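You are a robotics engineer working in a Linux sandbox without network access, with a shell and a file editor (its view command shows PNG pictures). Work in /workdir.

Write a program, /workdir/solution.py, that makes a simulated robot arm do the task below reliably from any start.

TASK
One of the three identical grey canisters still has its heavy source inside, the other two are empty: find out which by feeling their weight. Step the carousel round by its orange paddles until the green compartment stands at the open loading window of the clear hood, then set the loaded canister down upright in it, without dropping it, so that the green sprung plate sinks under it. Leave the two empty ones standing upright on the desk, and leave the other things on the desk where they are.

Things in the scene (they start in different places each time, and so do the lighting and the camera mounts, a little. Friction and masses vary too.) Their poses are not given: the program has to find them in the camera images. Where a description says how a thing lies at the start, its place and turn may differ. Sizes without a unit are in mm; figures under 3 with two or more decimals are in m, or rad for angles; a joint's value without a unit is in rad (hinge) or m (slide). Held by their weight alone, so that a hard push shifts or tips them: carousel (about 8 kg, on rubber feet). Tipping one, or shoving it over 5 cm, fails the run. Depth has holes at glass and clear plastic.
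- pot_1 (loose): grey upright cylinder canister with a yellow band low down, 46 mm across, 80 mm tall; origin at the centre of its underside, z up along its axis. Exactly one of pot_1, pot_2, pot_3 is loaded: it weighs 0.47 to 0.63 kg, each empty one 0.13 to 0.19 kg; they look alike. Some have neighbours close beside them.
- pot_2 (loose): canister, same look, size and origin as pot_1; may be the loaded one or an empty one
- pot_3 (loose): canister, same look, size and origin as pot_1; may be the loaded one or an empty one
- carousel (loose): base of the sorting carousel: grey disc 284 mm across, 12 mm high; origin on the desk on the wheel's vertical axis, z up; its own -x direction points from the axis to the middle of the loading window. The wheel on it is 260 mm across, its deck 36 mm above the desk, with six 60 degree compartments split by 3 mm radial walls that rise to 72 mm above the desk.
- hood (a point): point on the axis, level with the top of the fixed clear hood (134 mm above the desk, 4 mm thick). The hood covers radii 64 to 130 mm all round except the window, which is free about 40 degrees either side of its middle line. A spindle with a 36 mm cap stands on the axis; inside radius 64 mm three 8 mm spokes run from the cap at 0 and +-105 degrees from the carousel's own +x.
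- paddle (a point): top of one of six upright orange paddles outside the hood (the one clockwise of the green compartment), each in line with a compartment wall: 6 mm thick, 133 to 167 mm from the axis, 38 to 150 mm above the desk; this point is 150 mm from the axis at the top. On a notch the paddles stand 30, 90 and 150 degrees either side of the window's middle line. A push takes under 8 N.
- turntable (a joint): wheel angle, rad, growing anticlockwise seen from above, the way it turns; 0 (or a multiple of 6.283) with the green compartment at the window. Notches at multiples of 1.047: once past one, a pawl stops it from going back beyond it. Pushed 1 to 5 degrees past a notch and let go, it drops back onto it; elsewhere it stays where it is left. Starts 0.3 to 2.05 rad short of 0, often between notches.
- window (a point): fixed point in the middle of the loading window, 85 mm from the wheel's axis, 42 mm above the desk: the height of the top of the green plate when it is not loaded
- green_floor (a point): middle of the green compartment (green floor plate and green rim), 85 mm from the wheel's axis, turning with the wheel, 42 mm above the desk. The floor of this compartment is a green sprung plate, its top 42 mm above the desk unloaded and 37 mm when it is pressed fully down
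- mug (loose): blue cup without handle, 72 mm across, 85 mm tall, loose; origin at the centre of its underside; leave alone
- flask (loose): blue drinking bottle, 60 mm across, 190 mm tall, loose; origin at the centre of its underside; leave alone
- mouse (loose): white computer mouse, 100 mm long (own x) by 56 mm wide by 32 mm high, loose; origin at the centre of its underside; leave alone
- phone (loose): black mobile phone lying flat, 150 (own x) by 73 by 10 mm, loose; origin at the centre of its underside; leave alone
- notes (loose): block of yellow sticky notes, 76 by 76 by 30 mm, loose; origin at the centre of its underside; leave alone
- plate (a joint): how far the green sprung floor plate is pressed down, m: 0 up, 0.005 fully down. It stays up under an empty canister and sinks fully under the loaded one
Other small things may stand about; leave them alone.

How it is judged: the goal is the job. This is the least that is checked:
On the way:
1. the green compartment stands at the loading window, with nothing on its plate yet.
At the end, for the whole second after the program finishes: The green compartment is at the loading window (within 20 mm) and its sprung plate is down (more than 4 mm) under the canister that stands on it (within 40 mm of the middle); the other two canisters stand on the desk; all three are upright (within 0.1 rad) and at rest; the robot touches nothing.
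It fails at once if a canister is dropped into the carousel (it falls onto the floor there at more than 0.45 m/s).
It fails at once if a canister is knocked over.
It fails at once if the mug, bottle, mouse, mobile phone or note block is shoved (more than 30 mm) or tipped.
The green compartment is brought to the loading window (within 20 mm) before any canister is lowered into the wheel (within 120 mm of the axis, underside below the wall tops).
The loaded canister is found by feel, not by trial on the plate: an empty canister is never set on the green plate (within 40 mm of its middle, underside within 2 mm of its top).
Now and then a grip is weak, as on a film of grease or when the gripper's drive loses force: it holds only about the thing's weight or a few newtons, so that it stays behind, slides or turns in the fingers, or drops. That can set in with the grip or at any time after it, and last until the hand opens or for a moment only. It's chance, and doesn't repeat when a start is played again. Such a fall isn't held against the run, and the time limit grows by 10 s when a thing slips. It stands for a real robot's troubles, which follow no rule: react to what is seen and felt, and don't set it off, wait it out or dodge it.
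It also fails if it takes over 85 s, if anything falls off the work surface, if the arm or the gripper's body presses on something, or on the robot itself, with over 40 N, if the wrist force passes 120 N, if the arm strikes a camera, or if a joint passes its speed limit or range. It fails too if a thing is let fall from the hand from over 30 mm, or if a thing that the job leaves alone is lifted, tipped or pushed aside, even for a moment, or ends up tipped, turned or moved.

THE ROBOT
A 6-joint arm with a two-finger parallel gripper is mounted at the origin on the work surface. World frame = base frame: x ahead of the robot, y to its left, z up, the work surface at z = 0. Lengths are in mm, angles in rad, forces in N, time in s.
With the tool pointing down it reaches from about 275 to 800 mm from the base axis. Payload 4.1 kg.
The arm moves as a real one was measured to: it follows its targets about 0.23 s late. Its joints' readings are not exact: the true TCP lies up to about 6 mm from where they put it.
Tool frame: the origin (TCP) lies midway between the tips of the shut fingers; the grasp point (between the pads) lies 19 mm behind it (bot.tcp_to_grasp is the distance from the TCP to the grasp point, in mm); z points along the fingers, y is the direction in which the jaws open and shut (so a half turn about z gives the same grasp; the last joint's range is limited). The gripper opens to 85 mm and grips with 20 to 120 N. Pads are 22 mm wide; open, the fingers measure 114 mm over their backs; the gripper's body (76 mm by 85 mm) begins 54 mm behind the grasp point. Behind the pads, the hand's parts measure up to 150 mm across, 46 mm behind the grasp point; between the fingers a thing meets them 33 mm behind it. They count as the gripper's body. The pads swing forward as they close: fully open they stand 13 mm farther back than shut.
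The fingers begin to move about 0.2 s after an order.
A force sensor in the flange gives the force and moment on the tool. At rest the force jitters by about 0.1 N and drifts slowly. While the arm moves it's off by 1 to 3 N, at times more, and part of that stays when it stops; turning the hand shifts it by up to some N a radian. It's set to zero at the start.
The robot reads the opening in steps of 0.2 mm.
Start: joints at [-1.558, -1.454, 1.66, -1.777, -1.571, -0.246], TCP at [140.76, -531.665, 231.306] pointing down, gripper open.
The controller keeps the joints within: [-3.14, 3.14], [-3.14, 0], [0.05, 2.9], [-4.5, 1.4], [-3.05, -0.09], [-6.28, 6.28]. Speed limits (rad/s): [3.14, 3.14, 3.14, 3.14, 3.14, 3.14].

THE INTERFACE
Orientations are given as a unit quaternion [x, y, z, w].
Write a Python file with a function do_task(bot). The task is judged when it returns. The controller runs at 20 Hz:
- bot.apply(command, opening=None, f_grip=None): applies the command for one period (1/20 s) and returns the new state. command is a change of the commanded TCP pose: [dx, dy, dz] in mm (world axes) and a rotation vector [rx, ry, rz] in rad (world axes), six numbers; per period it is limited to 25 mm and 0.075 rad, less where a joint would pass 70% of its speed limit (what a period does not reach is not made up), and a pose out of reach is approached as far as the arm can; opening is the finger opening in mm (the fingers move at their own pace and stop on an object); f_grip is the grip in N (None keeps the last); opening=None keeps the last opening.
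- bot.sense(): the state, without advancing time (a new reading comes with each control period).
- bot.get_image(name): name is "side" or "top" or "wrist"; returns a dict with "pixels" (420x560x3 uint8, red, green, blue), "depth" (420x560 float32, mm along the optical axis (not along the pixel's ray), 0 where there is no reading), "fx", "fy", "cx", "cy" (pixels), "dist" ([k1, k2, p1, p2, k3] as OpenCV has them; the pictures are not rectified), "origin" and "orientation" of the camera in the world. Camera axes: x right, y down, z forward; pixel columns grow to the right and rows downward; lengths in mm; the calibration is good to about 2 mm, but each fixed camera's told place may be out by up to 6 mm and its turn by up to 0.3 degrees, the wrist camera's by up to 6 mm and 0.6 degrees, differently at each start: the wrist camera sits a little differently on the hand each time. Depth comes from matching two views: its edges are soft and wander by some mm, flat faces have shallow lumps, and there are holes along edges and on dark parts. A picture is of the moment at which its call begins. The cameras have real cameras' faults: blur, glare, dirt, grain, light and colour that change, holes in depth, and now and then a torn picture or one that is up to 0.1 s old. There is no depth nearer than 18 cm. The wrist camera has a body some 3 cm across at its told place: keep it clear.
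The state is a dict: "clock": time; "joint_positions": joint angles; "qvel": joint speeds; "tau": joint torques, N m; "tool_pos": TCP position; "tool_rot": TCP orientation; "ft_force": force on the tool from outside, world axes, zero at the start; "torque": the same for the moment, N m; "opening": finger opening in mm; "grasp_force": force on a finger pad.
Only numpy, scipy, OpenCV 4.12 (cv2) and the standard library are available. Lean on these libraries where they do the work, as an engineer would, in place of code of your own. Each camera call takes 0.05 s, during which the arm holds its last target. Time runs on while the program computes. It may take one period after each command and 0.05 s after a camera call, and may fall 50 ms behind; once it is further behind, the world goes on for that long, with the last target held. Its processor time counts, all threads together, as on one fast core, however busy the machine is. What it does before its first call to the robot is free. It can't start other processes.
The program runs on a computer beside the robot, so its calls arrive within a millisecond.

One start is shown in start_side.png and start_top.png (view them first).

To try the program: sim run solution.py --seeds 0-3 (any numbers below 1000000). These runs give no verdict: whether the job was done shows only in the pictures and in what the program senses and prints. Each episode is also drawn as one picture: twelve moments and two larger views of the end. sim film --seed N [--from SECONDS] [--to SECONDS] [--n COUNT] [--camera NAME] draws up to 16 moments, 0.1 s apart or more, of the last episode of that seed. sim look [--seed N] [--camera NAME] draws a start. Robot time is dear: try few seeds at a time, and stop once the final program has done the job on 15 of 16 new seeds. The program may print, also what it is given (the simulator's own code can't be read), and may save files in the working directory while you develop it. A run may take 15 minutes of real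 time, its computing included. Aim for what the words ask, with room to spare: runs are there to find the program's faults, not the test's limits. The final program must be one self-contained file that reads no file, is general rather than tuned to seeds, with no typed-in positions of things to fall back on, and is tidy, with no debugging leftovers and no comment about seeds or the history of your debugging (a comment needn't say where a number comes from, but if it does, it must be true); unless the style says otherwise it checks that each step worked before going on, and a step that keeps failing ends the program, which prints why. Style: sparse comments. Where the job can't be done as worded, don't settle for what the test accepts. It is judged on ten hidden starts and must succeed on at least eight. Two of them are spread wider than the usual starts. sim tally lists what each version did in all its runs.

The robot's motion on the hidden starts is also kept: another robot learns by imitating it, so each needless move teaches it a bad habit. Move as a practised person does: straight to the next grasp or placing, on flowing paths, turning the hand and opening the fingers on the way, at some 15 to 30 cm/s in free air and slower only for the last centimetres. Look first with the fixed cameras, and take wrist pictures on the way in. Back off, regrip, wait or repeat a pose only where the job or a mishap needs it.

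```bash
cd /workdir; ls -la; sim --help; nproc; python3 -V
```

View /workdir/start_side.png

View /workdir/start_top.png

```text
total 516
drwxr-xr-x  3 agent agent   4096 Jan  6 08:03 .
drwxr-xr-x 23 root  root    4096 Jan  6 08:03 ..
drwxr-xr-x  2 agent agent   4096 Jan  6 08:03 pics
-rw-r--r--  1 agent agent 249651 Jan  1  1970 start_side.png
-rw-r--r--  1 agent agent 263843 Jan  1  1970 start_top.png
usage: sim [-h] {run,look,film,tally} ...

positional arguments:
  {run,look,film,tally}

options:
  -h, --help            show this help message and exit
4
Python 3.13.15
```

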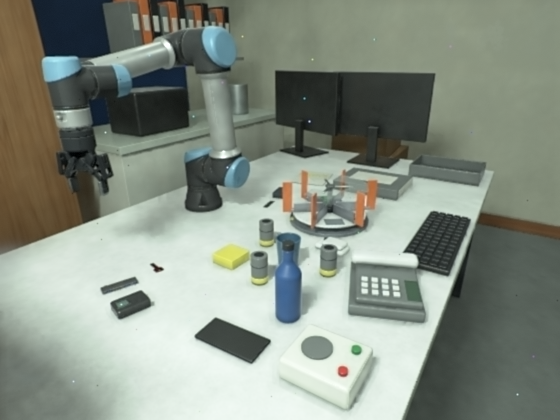

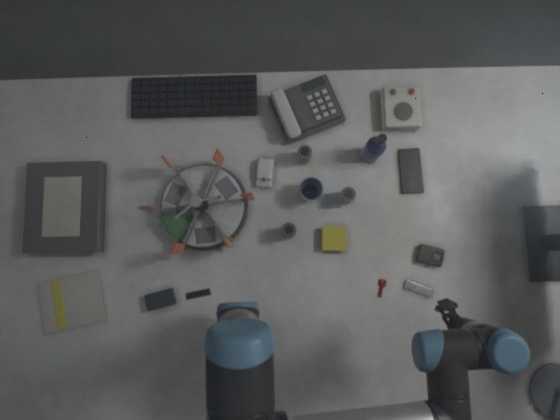

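```bash
cd /workdir; for c in run look film tally; do sim $c --help; done; ls pics; python3 -c "import cv2,scipy,numpy;print(cv2.__version__,scipy.__version__,numpy.__version__)"; python3 -c "import matplotlib"; sim tally
```

```text
usage: sim run [-h] [--seeds SEEDS] [--film] program

positional arguments:
  program

options:
  -h, --help     show this help message and exit
  --seeds SEEDS
  --film
usage: sim look [-h] [--seed SEED] [--camera CAMERA]

options:
  -h, --help       show this help message and exit
  --seed SEED
  --camera CAMERA
usage: sim film [-h] [--seed SEED] [--from START] [--to STOP] [--n N]
                [--camera CAMERA]

options:
  -h, --help       show this help message and exit
  --seed SEED
  --from START
  --to STOP
  --n N
  --camera CAMERA
usage: sim tally [-h] [program]

positional arguments:
  program

options:
  -h, --help  show this help message and exit
4.12.0 1.16.1 2.3.5
no runs yet
Traceback (most recent call last):
  File "<string>", line 1, in <module>
    import matplotlib
ModuleNotFoundError: No module named 'matplotlib'
```

```bash
cd /workdir; mkdir -p data; cat > grab.py <<'E'
import pickle,time,os,numpy as np
def do_task(bot):
    d={'s':bot.sense()}
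    for n in ('top','side','wrist'):
        d[n]=[bot.get_image(n) for _ in range(3)]
    k=len([f for f in os.listdir('data') if f.startswith('g')])
    name='data/g%d_%d.pkl'%(time.time()*1000,os.getpid())
    pickle.dump(d,open(name,'wb'))
    print(name, bot.tcp_to_grasp, [a for a in dir(bot) if not a.startswith('_')])
    print(d['s'])
    for n in ('top','side','wrist'): print(n,{k:v for k,v in d[n][0].items() if k not in('pixels','depth')})
E
time sim run grab.py --seeds 0-7; ls data pics
```

```text
seed 0: ran (1.75 s)
  peaks (forces smoothed over 0.04 s; joint_speed as a share of its limit): {'wrist_N': 0.02, 'joint_speed': 0.0}
  printed:
    data/g1799222667235_911.pkl 18.700000000000003 ['PlanningError', 'apply', 'get_image', 'sense', 'tcp_to_grasp']
    {'clock': 0.0, 'joint_positions': array([-1.558116, -1.4535  ,  1.66002 , -1.777296, -1.5708  , -0.246132]), 'qvel': array([-1.24375677e-04, -2.06509146e-04, -5.67171827e-04, -9.32447059e-05,
           -4.87856945e-04,  1.31579373e-04]), 'tau': array([ 2.56512418e-02, -2.80355938e+01, -2.26238187e+01, -2.53526892e+00,
           -2.30845072e-03,  1.26463183e-02]), 'tool_pos': array([ 140.75174476, -531.65932961,  231.29605395]), 'tool_rot': array([ 7.92443252e-01, -6.09945647e-01, -7.74182702e-06, -6.83607131e-06]), 'ft_force': array([0., 0., 0.]), 'torque': array([-5.01934582e-05, -7.06237992e-04,  4.27210706e-04]), 'grasp_force': 0.0, 'opening': 85.40899999999999}
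    top {'fx': 405.74333333333334, 'fy': 405.88916666666665, 'cx': 281.18, 'cy': 209.58166666666665, 'dist': array([ 8.700e-03, -5.664e-02, -3.500e-04,  8.000e-05,  3.764e-02]), 'origin': array([ 299.66239253, -123.59774405, 1284.87760734]), 'orientation': array([-0.70278829,  0.70786765, -0.05084422,  0.04926341])}
    side {'fx': 374.24333333333334, 'fy': 374.24333333333334, 'cx': 279.5, 'cy': 209.5, 'dist': array([-0.05,  0.06,  0.  ,  0.  ,  0.  ]), 'origin': array([ 1015.2667012 , -1025.60911231,   541.76626809]), 'orientation': array([ 0.79752053,  0.22844348, -0.14722052, -0.53860997])}
    wrist {'fx': 340.2, 'fy': 339.885, 'cx': 280.33125, 'cy': 211.2325, 'dist': array([-0.05332,  0.06138, -0.0001 ,  0.00027, -0.02009]), 'origin': array([ 136.48601285, -603.36647985,  373.69667825]), 'orientation': array([-0.12775018,  0.98223556,  0.13635187, -0.01735977])}
seed 1: ran (1.75 s)
  peaks (forces smoothed over 0.04 s; joint_speed as a share of its limit): {'wrist_N': 0.02, 'joint_speed': 0.0}
  printed:
    data/g1799222668081_908.pkl 18.700000000000003 ['PlanningError', 'apply', 'get_image', 'sense', 'tcp_to_grasp']
    {'clock': 0.0, 'joint_positions': array([-1.558092, -1.453488,  1.660008, -1.777308, -1.5708  , -0.246096]), 'qvel': array([-5.36369032e-04,  8.39174359e-05, -4.79300747e-04,  1.29916376e-04,
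            6.58591960e-04,  6.51420375e-04]), 'tau': array([  0.03250169, -28.07701844, -22.60818361,  -2.53057753,
             0.03259991,   0.02942804]), 'tool_pos': array([ 140.76461057, -531.66429651,  231.29665703]), 'tool_rot': array([ 7.92439592e-01, -6.09950402e-01, -4.02222218e-06, -2.12807800e-06]), 'ft_force': array([0., 0., 0.]), 'torque': array([0.0081857 , 0.00545682, 0.00308446]), 'grasp_force': 0.0, 'opening': 85.40899999999999}
    top {'fx': 405.74333333333334, 'fy': 405.88916666666665, 'cx': 281.18, 'cy': 209.58166666666665, 'dist': array([ 8.700e-03, -5.664e-02, -3.500e-04,  8.000e-05,  3.764e-02]), 'origin': array([ 281.26749803, -113.34387243, 1306.58934639]), 'orientation': array([-0.69786679,  0.71233605, -0.05227694,  0.05316402])}
    side {'fx': 374.24333333333334, 'fy': 374.24333333333334, 'cx': 279.5, 'cy': 209.5, 'dist': array([-0.05,  0.06,  0.  ,  0.  ,  0.  ]), 'origin': array([ 1014.47503889, -1010.94131578,   557.26010188]), 'orientation': array([ 0.80600137,  0.21407918, -0.15662581, -0.5291505 ])}
    wrist {'fx': 340.2, 'fy': 339.885, 'cx': 280.33125, 'cy': 211.2325, 'dist': array([-0.05332,  0.06138, -0.0001 ,  0.00027, -0.02009]), 'origin': array([ 136.48746398, -603.3661579 ,  373.69171113]), 'orientation': array([-0.12775017,  0.98223558,  0.13635181, -0.01735938])}
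seed 2: ran (1.75 s)
  peaks (forces smoothed over 0.04 s; joint_speed as a share of its limit): {'wrist_N': 0.02, 'joint_speed': 0.0}
  printed:
    data/g1799222667181_909.pkl 18.700000000000003 ['PlanningError', 'apply', 'get_image', 'sense', 'tcp_to_grasp']
    {'clock': 0.0, 'joint_positions': array([-1.55808 , -1.453488,  1.660008, -1.777296, -1.570812, -0.246084]), 'qvel': array([-0.00061066, -0.00028806,  0.00040832,  0.00036967,  0.00036991,
           -0.0003065 ]), 'tau': array([ 2.57647266e-02, -2.81048645e+01, -2.26250532e+01, -2.53589868e+00,
            5.57994060e-04, -2.27452737e-02]), 'tool_pos': array([ 140.76766827, -531.65936846,  231.29545711]), 'tool_rot': array([ 7.92439592e-01, -6.09950402e-01, -1.24498305e-05, -3.11587973e-06]), 'ft_force': array([0., 0., 0.]), 'torque': array([-0.00012566,  0.0011892 ,  0.00089677]), 'grasp_force': 0.0, 'opening': 85.40899999999999}
    top {'fx': 405.74333333333334, 'fy': 405.88916666666665, 'cx': 281.18, 'cy': 209.58166666666665, 'dist': array([ 8.700e-03, -5.664e-02, -3.500e-04,  8.000e-05,  3.764e-02]), 'origin': array([ 292.53427066,  -96.86936249, 1313.46842088]), 'orientation': array([ 0.71009422, -0.70025556,  0.06013287, -0.04233659])}
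    side {'fx': 374.24333333333334, 'fy': 374.24333333333334, 'cx': 279.5, 'cy': 209.5, 'dist': array([-0.05,  0.06,  0.  ,  0.  ,  0.  ]), 'origin': array([ 1011.52903333, -1007.86659429,   579.46100257]), 'orientation': array([ 0.80922084,  0.2320368 , -0.14171249, -0.52080527])}
    wrist {'fx': 340.2, 'fy': 339.885, 'cx': 280.33125, 'cy': 211.2325, 'dist': array([-0.05332,  0.06138, -0.0001 ,  0.00027, -0.02009]), 'origin': array([ 136.48435115, -603.37184753,  373.68867416]), 'orientation': array([-0.12775018,  0.98223556,  0.13635187, -0.01735977])}
seed 3: ran (1.75 s)
  peaks (forces smoothed over 0.04 s; joint_speed as a share of its limit): {'wrist_N': 0.02, 'joint_speed': 0.0}
  printed:
    data/g1799222667119_913.pkl 18.700000000000003 ['PlanningError', 'apply', 'get_image', 'sense', 'tcp_to_grasp']
    {'clock': 0.0, 'joint_positions': array([-1.558092, -1.4535  ,  1.659996, -1.777296, -1.570776, -0.246096]), 'qvel': array([-7.08779725e-04,  2.76568112e-04,  9.46541851e-05,  4.88264896e-04,
           -1.08783750e-04, -1.66588772e-04]), 'tau': array([-6.75217400e-04, -2.81516487e+01, -2.26321701e+01, -2.50045759e+00,
            1.54650698e-02, -4.51999892e-03]), 'tool_pos': array([ 140.77117348, -531.66435804,  231.30766206]), 'tool_rot': array([ 7.92439592e-01, -6.09950402e-01,  9.11310985e-06, -4.85993678e-06]), 'ft_force': array([0., 0., 0.]), 'torque': array([-0.00644415,  0.00100933,  0.00491254]), 'grasp_force': 0.0, 'opening': 85.40899999999999}
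    top {'fx': 405.74333333333334, 'fy': 405.88916666666665, 'cx': 281.18, 'cy': 209.58166666666665, 'dist': array([ 8.700e-03, -5.664e-02, -3.500e-04,  8.000e-05,  3.764e-02]), 'origin': array([ 306.61548393, -112.8681412 , 1312.15674108]), 'orientation': array([ 0.71392447, -0.69777808,  0.03829123, -0.04417445])}
    side {'fx': 374.24333333333334, 'fy': 374.24333333333334, 'cx': 279.5, 'cy': 209.5, 'dist': array([-0.05,  0.06,  0.  ,  0.  ,  0.  ]), 'origin': array([  994.81313811, -1001.75476528,   542.46182031]), 'orientation': array([ 0.79855769,  0.22963286, -0.14977689, -0.53585563])}
    wrist {'fx': 340.2, 'fy': 339.885, 'cx': 280.33125, 'cy': 211.2325, 'dist': array([-0.05332,  0.06138, -0.0001 ,  0.00027, -0.02009]), 'origin': array([ 136.48530469, -603.36878034,  373.69317521]), 'orientation': array([-0.12775018,  0.98223556,  0.13635187, -0.01735977])}
seed 4: ran (1.75 s)
  peaks (forces smoothed over 0.04 s; joint_speed as a share of its limit): {'wrist_N': 0.02, 'joint_speed': 0.0}
  printed:
    data/g1799222674640_2964.pkl 18.700000000000003 ['PlanningError', 'apply', 'get_image', 'sense', 'tcp_to_grasp']
    {'clock': 0.0, 'joint_positions': array([-1.558092, -1.453488,  1.660008, -1.777284, -1.570788, -0.246096]), 'qvel': array([-0.00048741,  0.00011997, -0.00014001, -0.00011122, -0.00026607,
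            0.0002733 ]), 'tau': array([ 2.02555112e-02, -2.81293751e+01, -2.26323116e+01, -2.52337121e+00,
           -2.76935163e-02, -1.72766497e-02]), 'tool_pos': array([ 140.76780774, -531.65769371,  231.29425717]), 'tool_rot': array([ 7.92439592e-01, -6.09950402e-01, -6.75408097e-06, -1.52634100e-05]), 'ft_force': array([0., 0., 0.]), 'torque': array([ 0.00114314, -0.00213805,  0.01000505]), 'grasp_force': 0.0, 'opening': 85.40899999999999}
    top {'fx': 405.74333333333334, 'fy': 405.88916666666665, 'cx': 281.18, 'cy': 209.58166666666665, 'dist': array([ 8.700e-03, -5.664e-02, -3.500e-04,  8.000e-05,  3.764e-02]), 'origin': array([ 283.81562594, -125.67120457, 1307.6594631 ]), 'orientation': array([ 0.7092085 , -0.70076064,  0.04842438, -0.06010757])}
    side {'fx': 374.24333333333334, 'fy': 374.24333333333334, 'cx': 279.5, 'cy': 209.5, 'dist': array([-0.05,  0.06,  0.  ,  0.  ,  0.  ]), 'origin': array([ 1029.77011332, -1039.21030526,   571.58619613]), 'orientation': array([ 0.79703595,  0.23780951, -0.15756951, -0.53230836])}
    wrist {'fx': 340.2, 'fy': 339.885, 'cx': 280.33125, 'cy': 211.2325, 'dist': array([-0.05332,  0.06138, -0.0001 ,  0.00027, -0.02009]), 'origin': array([ 136.48907858, -603.36373033,  373.69112394]), 'orientation': array([-0.12775018,  0.98223556,  0.13635187, -0.01735977])}
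seed 5: ran (1.75 s)
  peaks (forces smoothed over 0.04 s; joint_speed as a share of its limit): {'wrist_N': 0.02, 'joint_speed': 0.0}
  printed:
    data/g1799222674952_2967.pkl 18.700000000000003 ['PlanningError', 'apply', 'get_image', 'sense', 'tcp_to_grasp']
    {'clock': 0.0, 'joint_positions': array([-1.558092, -1.453512,  1.660008, -1.77732 , -1.570788, -0.24612 ]), 'qvel': array([-0.00026041,  0.00060766, -0.000261  , -0.00037704,  0.00019253,
            0.00012221]), 'tau': array([ 2.33802369e-02, -2.81872734e+01, -2.26639528e+01, -2.50881101e+00,
           -3.61721632e-02,  1.47174232e-02]), 'tool_pos': array([ 140.76791196, -531.6658962 ,  231.31065892]), 'tool_rot': array([ 7.92446912e-01, -6.09940892e-01,  1.18448693e-05,  8.27553739e-06]), 'ft_force': array([0., 0., 0.]), 'torque': array([-0.00962877, -0.00338654, -0.00082147]), 'grasp_force': 0.0, 'opening': 85.40899999999999}
    top {'fx': 405.74333333333334, 'fy': 405.88916666666665, 'cx': 281.18, 'cy': 209.58166666666665, 'dist': array([ 8.700e-03, -5.664e-02, -3.500e-04,  8.000e-05,  3.764e-02]), 'origin': array([ 293.03710568, -102.09942673, 1296.34629777]), 'orientation': array([-0.70013119,  0.71068753, -0.05431724,  0.04229869])}
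    side {'fx': 374.24333333333334, 'fy': 374.24333333333334, 'cx': 279.5, 'cy': 209.5, 'dist': array([-0.05,  0.06,  0.  ,  0.  ,  0.  ]), 'origin': array([  996.80218006, -1013.49422144,   561.24549486]), 'orientation': array([ 0.80179426,  0.2143809 , -0.15678194, -0.53533748])}
    wrist {'fx': 340.2, 'fy': 339.885, 'cx': 280.33125, 'cy': 211.2325, 'dist': array([-0.05332,  0.06138, -0.0001 ,  0.00027, -0.02009]), 'origin': array([ 136.48328243, -603.37242935,  373.69168197]), 'orientation': array([-0.12775018,  0.98223556,  0.13635187, -0.01735977])}
seed 6: ran (1.75 s)
  peaks (forces smoothed over 0.04 s; joint_speed as a share of its limit): {'wrist_N': 0.02, 'joint_speed': 0.0}
  printed:
    data/g1799222674613_2968.pkl 18.700000000000003 ['PlanningError', 'apply', 'get_image', 'sense', 'tcp_to_grasp']
    {'clock': 0.0, 'joint_positions': array([-1.558116, -1.453512,  1.660008, -1.777308, -1.570812, -0.246084]), 'qvel': array([-7.44373132e-04,  4.92554460e-04,  7.33451183e-05, -1.58264848e-04,
           -1.81955072e-04,  3.17745496e-04]), 'tau': array([ 1.04323334e-02, -2.81327093e+01, -2.26271434e+01, -2.49376721e+00,
            3.07909785e-02,  1.41360904e-02]), 'tool_pos': array([ 140.74854926, -531.66607717,  231.30945887]), 'tool_rot': array([ 7.92428613e-01, -6.09964665e-01, -1.29042944e-06,  1.10072463e-05]), 'ft_force': array([0., 0., 0.]), 'torque': array([ 0.00119095, -0.00644372,  0.00444318]), 'grasp_force': 0.0, 'opening': 85.40899999999999}
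    top {'fx': 405.74333333333334, 'fy': 405.88916666666665, 'cx': 281.18, 'cy': 209.58166666666665, 'dist': array([ 8.700e-03, -5.664e-02, -3.500e-04,  8.000e-05,  3.764e-02]), 'origin': array([ 319.91137217, -128.05090697, 1298.68541897]), 'orientation': array([ 0.70940224, -0.70199028,  0.04461734, -0.04435541])}
    side {'fx': 374.24333333333334, 'fy': 374.24333333333334, 'cx': 279.5, 'cy': 209.5, 'dist': array([-0.05,  0.06,  0.  ,  0.  ,  0.  ]), 'origin': array([ 1015.45459816, -1023.56117361,   555.28294125]), 'orientation': array([ 0.79210866,  0.24086795, -0.14639119, -0.541402  ])}
    wrist {'fx': 340.2, 'fy': 339.885, 'cx': 280.33125, 'cy': 211.2325, 'dist': array([-0.05332,  0.06138, -0.0001 ,  0.00027, -0.02009]), 'origin': array([ 136.48698007, -603.36667198,  373.69185836]), 'orientation': array([-0.12775018,  0.98223556,  0.13635187, -0.01735977])}
seed 7: ran (1.75 s)
  peaks (forces smoothed over 0.04 s; joint_speed as a share of its limit): {'wrist_N': 0.02, 'joint_speed': 0.0}
  printed:
    data/g1799222675740_2973.pkl 18.700000000000003 ['PlanningError', 'apply', 'get_image', 'sense', 'tcp_to_grasp']
    {'clock': 0.0, 'joint_positions': array([-1.558104, -1.453488,  1.659996, -1.77732 , -1.570788, -0.246108]), 'qvel': array([-6.59873641e-04,  1.39926038e-06,  6.09330205e-05,  2.08366559e-04,
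            5.02923920e-04, -2.12802335e-04]), 'tau': array([ 1.94352370e-02, -2.80970927e+01, -2.26527482e+01, -2.46364041e+00,
           -2.36476742e-02, -4.39219144e-02]), 'tool_pos': array([ 140.76160664, -531.67346954,  231.30366111]), 'tool_rot': array([ 7.92439592e-01, -6.09950402e-01,  8.12511590e-06,  3.56773170e-06]), 'ft_force': array([0., 0., 0.]), 'torque': array([ 0.00759344, -0.00264675, -0.00701106]), 'grasp_force': 0.0, 'opening': 85.40899999999999}
    top {'fx': 405.74333333333334, 'fy': 405.88916666666665, 'cx': 281.18, 'cy': 209.58166666666665, 'dist': array([ 8.700e-03, -5.664e-02, -3.500e-04,  8.000e-05,  3.764e-02]), 'origin': array([ 280.36278352, -122.19902804, 1289.34846446]), 'orientation': array([ 0.71467943, -0.69511987,  0.04961042, -0.05983717])}
    side {'fx': 374.24333333333334, 'fy': 374.24333333333334, 'cx': 279.5, 'cy': 209.5, 'dist': array([-0.05,  0.06,  0.  ,  0.  ,  0.  ]), 'origin': array([  997.55306394, -1029.25302769,   561.49134434]), 'orientation': array([ 0.80855643,  0.21054956, -0.15431137, -0.5273456 ])}
    wrist {'fx': 340.2, 'fy': 339.885, 'cx': 280.33125, 'cy': 211.2325, 'dist': array([-0.05332,  0.06138, -0.0001 ,  0.00027, -0.02009]), 'origin': array([ 136.49044032, -603.36363943,  373.68555761]), 'orientation': array([-0.12775018,  0.98223556,  0.13635187, -0.01735977])}
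8 run
data:
g1799222667119_913.pkl
g1799222667181_909.pkl
g1799222667235_911.pkl
g1799222668081_908.pkl
g1799222674613_2968.pkl
g1799222674640_2964.pkl
g1799222674952_2967.pkl
g1799222675740_2973.pkl

pics:

real	0m16.121s
user	0m0.020s
sys	0m0.004s
```

```bash
cd /workdir/data; mv *_911.pkl s0.pkl; mv *_908.pkl s1.pkl; mv *_909.pkl s2.pkl; mv *_913.pkl s3.pkl; mv *_2964.pkl s4.pkl; mv *_2967.pkl s5.pkl; mv *_2968.pkl s6.pkl; mv *_2973.pkl s7.pkl; cd ..
cat > viz.py <<'E'
import pickle,cv2,numpy as np
from scipy.spatial.transform import Rotation as R
def cloud(im):
    K=np.array([[im['fx'],0,im['cx']],[0,im['fy'],im['cy']],[0,0,1]])
    u,v=np.meshgrid(np.arange(560.),np.arange(420.))
    n=cv2.undistortPoints(np.stack([u,v],-1).reshape(-1,1,2),K,im['dist']).reshape(420,560,2)
    p=np.dstack([n,np.ones((420,560))])*im['depth'][...,None]
    P=p@R.from_quat(im['orientation']).as_matrix().T+im['origin']
    P[im['depth']==0]=np.nan
    return P
def hmap(P,lo=-10,hi=160):
    z=np.nan_to_num(P[...,2],nan=lo)
    c=cv2.applyColorMap(np.clip((z-lo)/(hi-lo)*255,0,255).astype(np.uint8),cv2.COLORMAP_TURBO); c[np.isnan(P[...,2])]=0
    return c
if __name__=='__main__':
  for g in range(2):
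    rows=[];rs=[]
    for s in range(4*g,4*g+4):
        d=pickle.load(open(f'data/s{s}.pkl','rb'))
        im=d['top'][0]
        r=np.hstack([im['pixels'][40:330,60:500,::-1],hmap(cloud(im))[40:330,60:500]])
        rows.append(cv2.resize(r,None,fx=1.7,fy=1.7,interpolation=cv2.INTER_CUBIC))
        im=d['side'][0]
        rs.append(np.hstack([im['pixels'][...,::-1],hmap(cloud(im))]))
    cv2.imwrite(f'pics/top{g}.png',np.vstack(rows));cv2.imwrite(f'pics/side{g}.png',np.vstack(rs))
E
python3 viz.py
```

View /workdir/pics/top0.png

View /workdir/pics/top1.png

View /workdir/pics/side0.png

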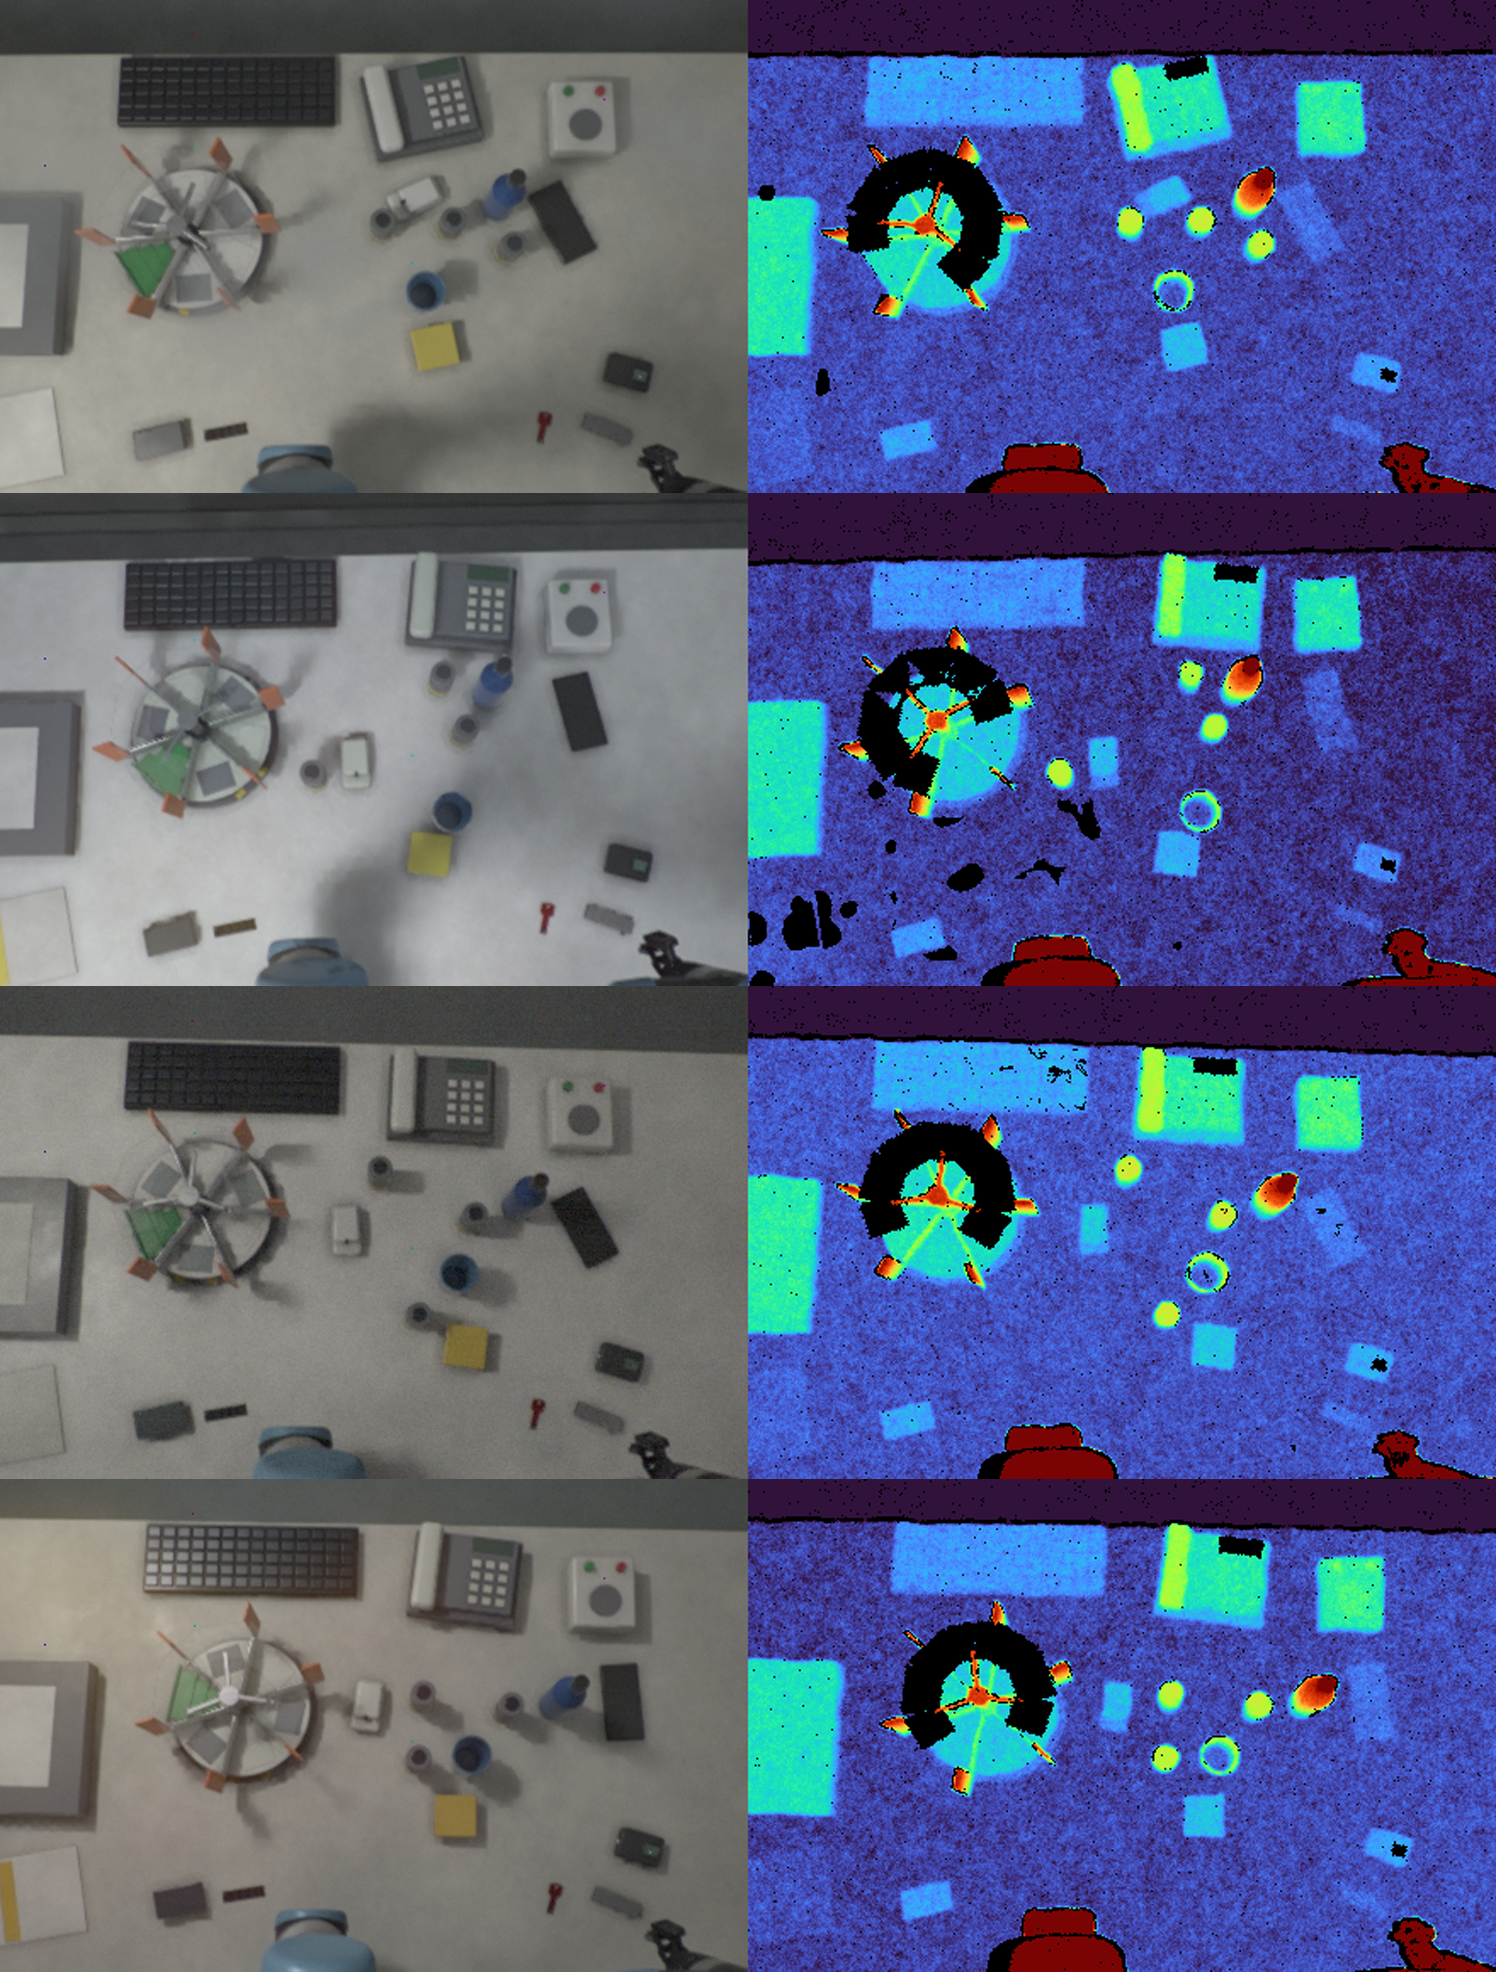

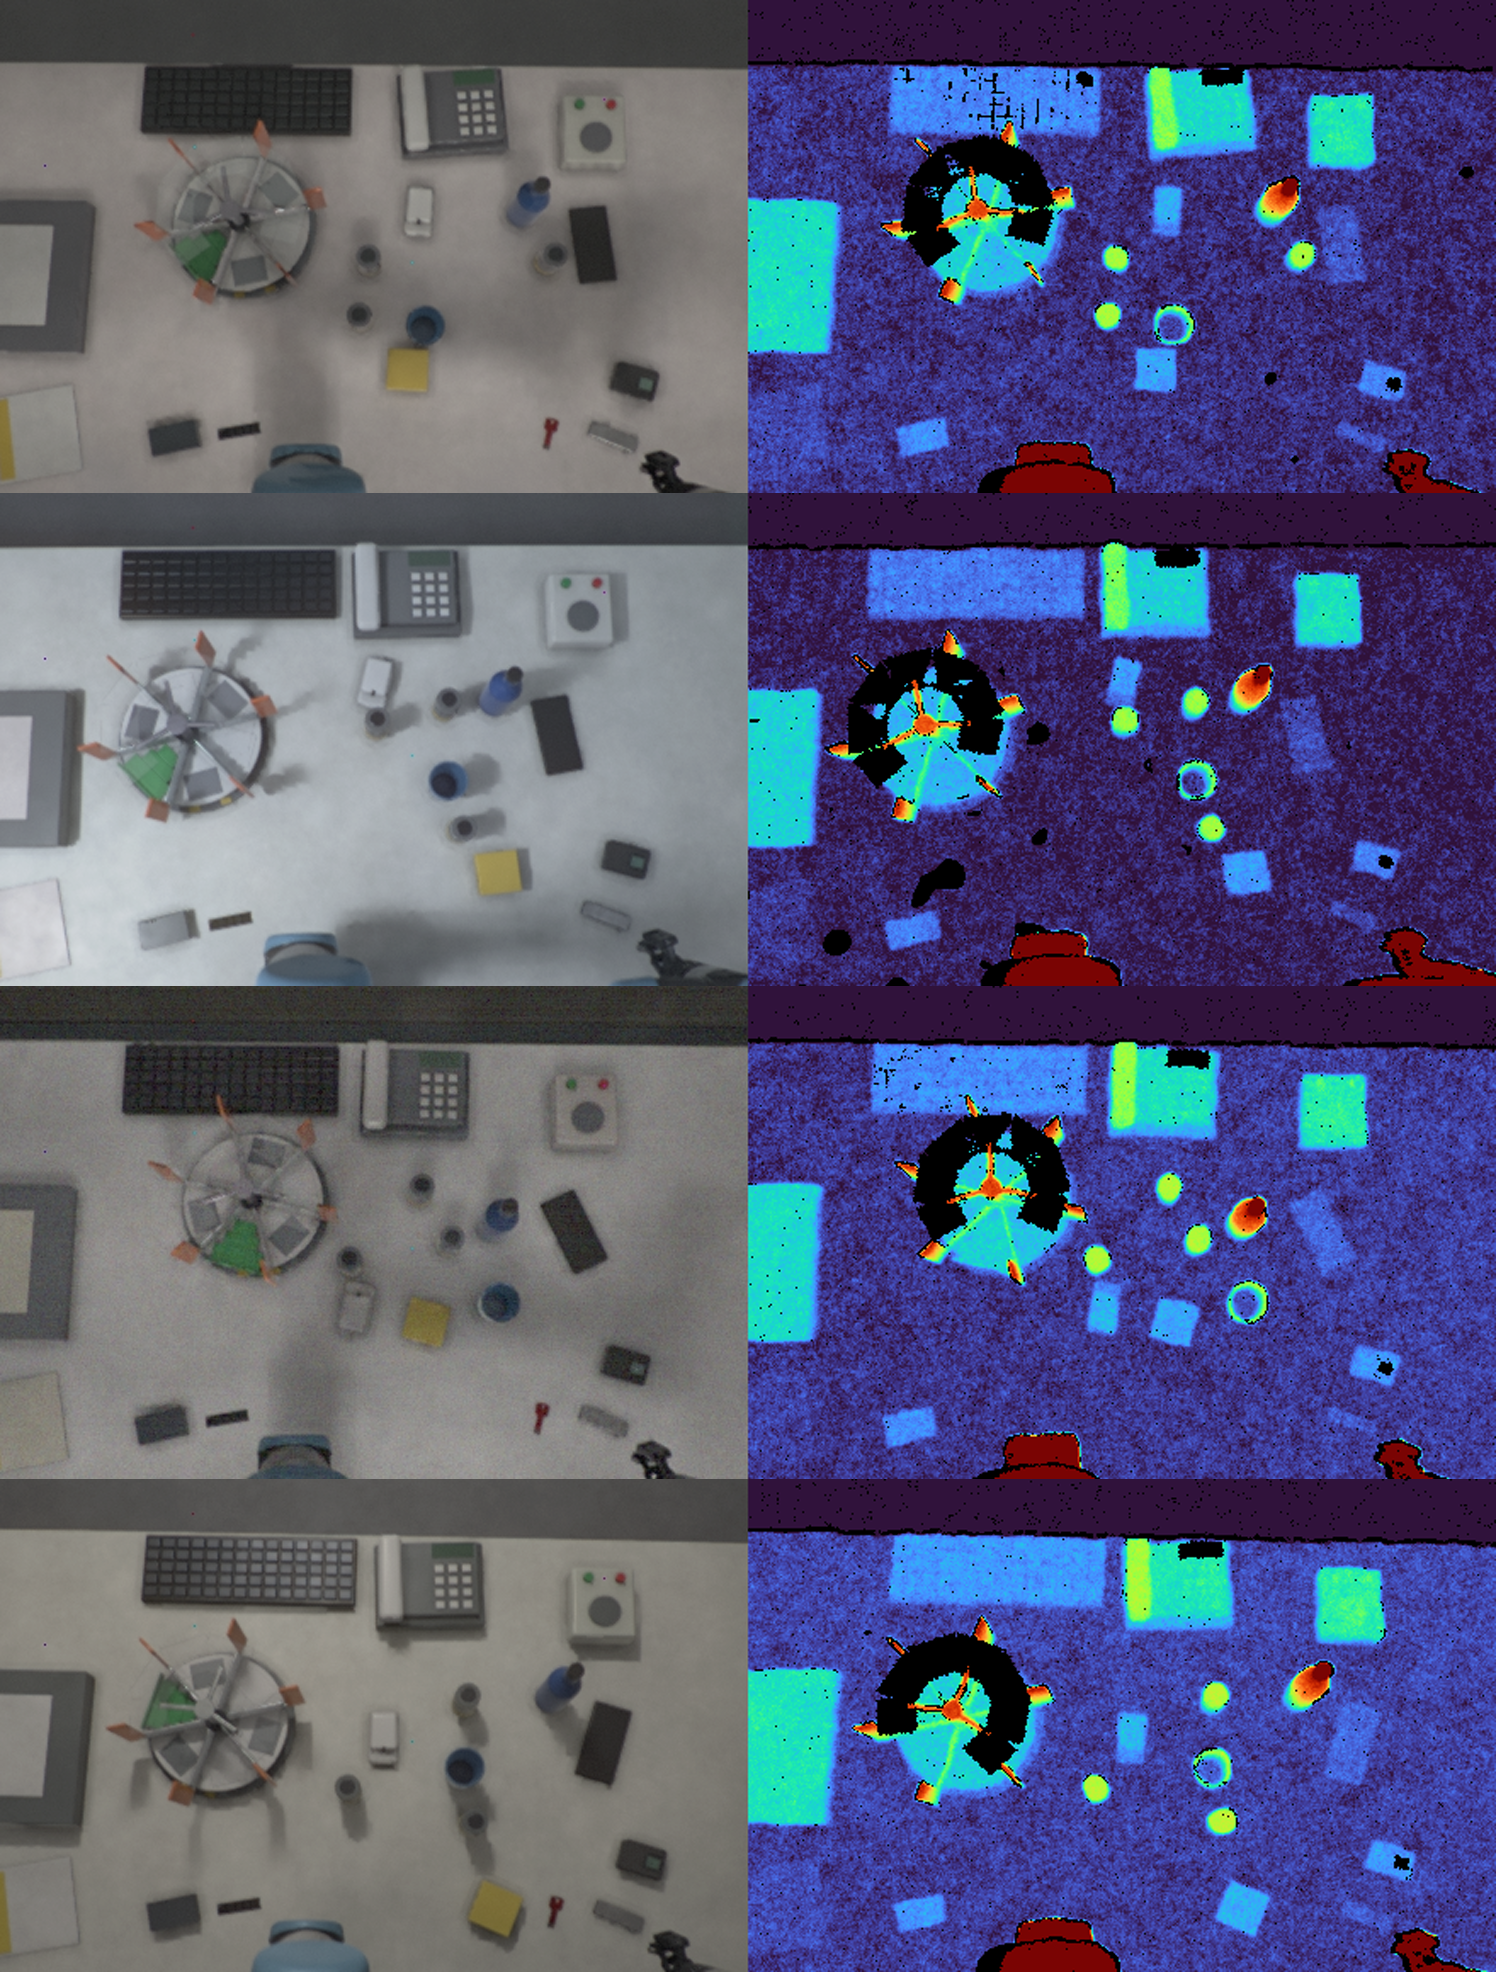

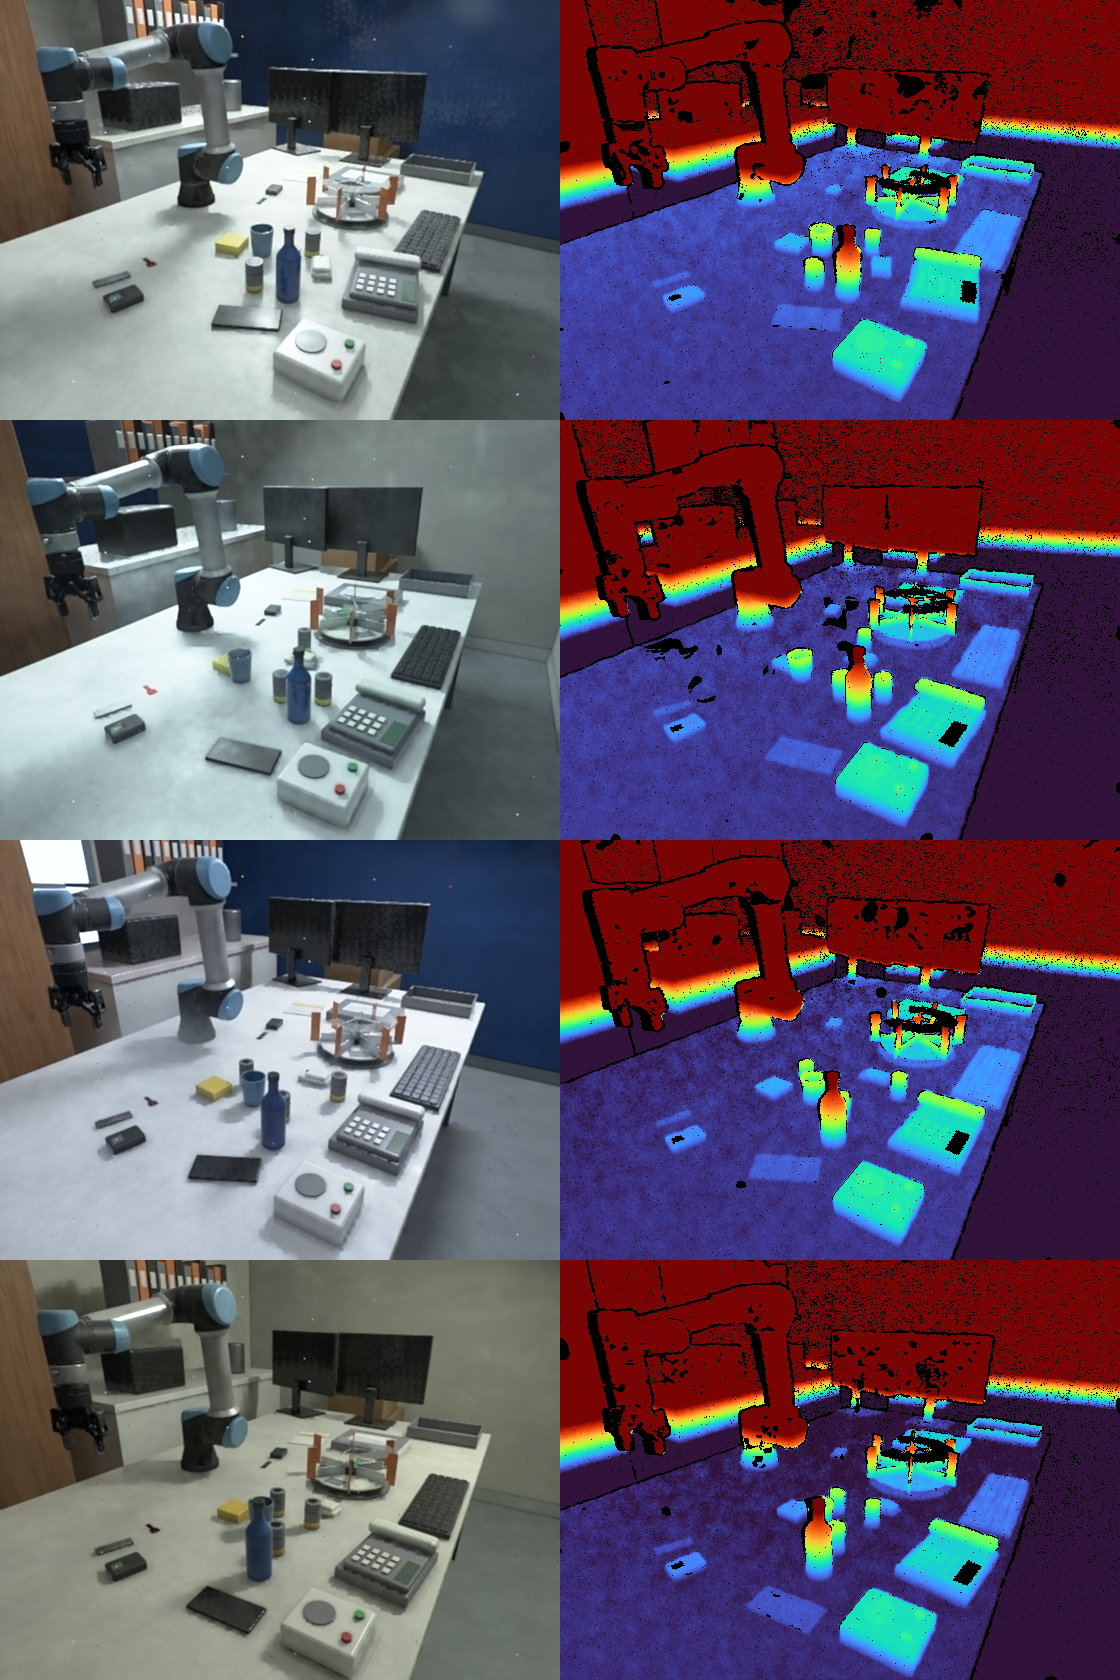

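```bash
cd /workdir; cat > a1.py <<'E'
from viz import *
from scipy import ndimage as N
for s in range(8):
    d=pickle.load(open(f'data/s{s}.pkl','rb'))
    P=cloud(d['top'][0]); z=P[...,2]
    m=(abs(z)<15)&(P[...,0]>250)&(P[...,0]<800)&(abs(P[...,1])<500)
    A=np.c_[P[m][:,:2],np.ones(m.sum())]; c=np.linalg.lstsq(A,z[m],rcond=None)[0]
    h=z-P[...,0]*c[0]-P[...,1]*c[1]-c[2]
    print(s,'plane',c.round(4),np.std(h[m]).round(2), 'frame diff',np.nanstd((cloud(d['top'][1])[...,2]-z)[m]).round(2))
    L,n=N.label((h>65)&(P[...,0]>250))
    for i in range(1,n+1):
        k=L==i
        if 30<k.sum()<2000: print('   ',k.sum(),np.median(P[k],0).round(0),np.percentile(h[k],[50,95]).round(0))
E
python3 a1.py | head -80
```

```text
0 plane [-6.0000e-04  1.2000e-03  3.4094e+00] 3.93 frame diff 4.99
    576 [ 814. -144.   74.] [72. 77.]
    108 [711. 147. 124.] [121. 146.]
    34 [702. 301. 134.] [131. 145.]
    423 [ 630. -351.  131.] [128. 190.]
    295 [579. 212. 127.] [123. 139.]
    167 [ 593. -137.   82.] [80. 86.]
    164 [ 594. -264.   82.] [80. 86.]
    91 [584.  62. 118.] [115. 143.]
    67 [563. 364. 126.] [123. 145.]
    165 [ 550. -369.   81.] [78. 85.]
    64 [ 492. -226.   74.] [71. 78.]
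    61 [452. 128. 119.] [116. 143.]
    115 [439. 276. 110.] [107. 145.]
    94 [ 356. -943.   84.] [82. 94.]
1 plane [-0.0006  0.0034  0.3582] 4.3 frame diff 5.2
    473 [ 827. -212.   70.] [71. 77.]
    80 [722. 182. 127.] [127. 149.]
    395 [ 636. -326.  126.] [127. 187.]
    129 [ 666. -240.   76.] [77. 84.]
    114 [619.  71. 114.] [114. 147.]
    253 [574. 215. 122.] [122. 137.]
    143 [ 565. -279.   77.] [78. 84.]
    77 [527. 358. 120.] [119. 147.]
    162 [485.   3.  80.] [80. 86.]
    119 [427. 242. 118.] [117. 148.]
    47 [ 432. -272.   71.] [72. 78.]
    144 [ 347. -936.   85.] [ 88. 108.]
2 plane [1.4000e-03 8.0000e-04 4.9459e+00] 3.71 frame diff 5.1
    545 [ 824. -174.   77.] [72. 77.]
    110 [722. 116. 125.] [119. 147.]
    146 [ 670. -130.   85.] [79. 85.]
    334 [597. 203. 127.] [121. 136.]
    397 [ 613. -391.  133.] [128. 190.]
    60 [608. 357. 126.] [120. 142.]
    92 [587.  52. 114.] [108. 145.]
    160 [ 585. -305.   85.] [79. 85.]
    81 [ 500. -292.   78.] [72. 81.]
    113 [474. 284. 120.] [114. 147.]
    59 [461. 134. 124.] [118. 145.]
    143 [ 402. -203.   85.] [79. 85.]
    255 [ 350. -946.  106.] [102. 134.]
3 plane [-1.0000e-04 -2.7000e-03  2.1453e+00] 3.99 frame diff 5.19
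    540 [ 828. -187.   74.] [71. 77.]
    71 [717. 130. 126.] [124. 146.]
    274 [568. 159. 125.] [124. 139.]
    103 [615.  17. 119.] [117. 143.]
    412 [ 580. -427.  133.] [130. 189.]
    153 [ 587. -181.   82.] [79. 85.]
    164 [ 571. -341.   81.] [78. 85.]
    86 [513. 300. 120.] [118. 142.]
    65 [ 500. -293.   74.] [71. 79.]
    37 [470.  44. 107.] [105. 131.]
    156 [ 470. -173.   80.] [78. 84.]
    105 [418. 181. 120.] [118. 146.]
4 plane [ 9.0000e-04  1.7000e-03 -2.9841e+00] 4.45 frame diff 5.24
    492 [ 823. -172.   68.] [71. 76.]
    75 [749. 109. 118.] [120. 144.]
    318 [604. 167. 118.] [120. 136.]
    383 [ 628. -375.  123.] [126. 188.]
    103 [635.   9. 106.] [109. 145.]
    72 [573. 307. 114.] [116. 141.]
    150 [ 541. -424.   75.] [78. 83.]
    132 [533. -87.  74.] [77. 82.]
    108 [462. 199. 114.] [116. 146.]
    146 [426. -74.  76.] [78. 83.]
    58 [ 348. -940.   70.] [74. 80.]
5 plane [ 8.0000e-04 -1.0000e-04 -5.9442e+00] 4.77 frame diff 5.09
    544 [ 830. -114.   65.] [71. 76.]
    88 [705. 180. 115.] [120. 144.]
    398 [ 616. -348.  123.] [129. 188.]
    363 [559. 227. 116.] [122. 137.]
    146 [ 608. -256.   72.] [77. 85.]
    100 [596.  74. 108.] [113. 143.]
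    162 [ 575. -126.   72.] [77. 83.]
    72 [518. 367. 112.] [117. 143.]
    72 [ 483. -275.   65.] [70. 77.]
    115 [412. 256. 111.] [117. 148.]
    142 [ 376. -277.   73.] [78. 84.]
    176 [ 345. -946.   86.] [ 92. 113.]
```

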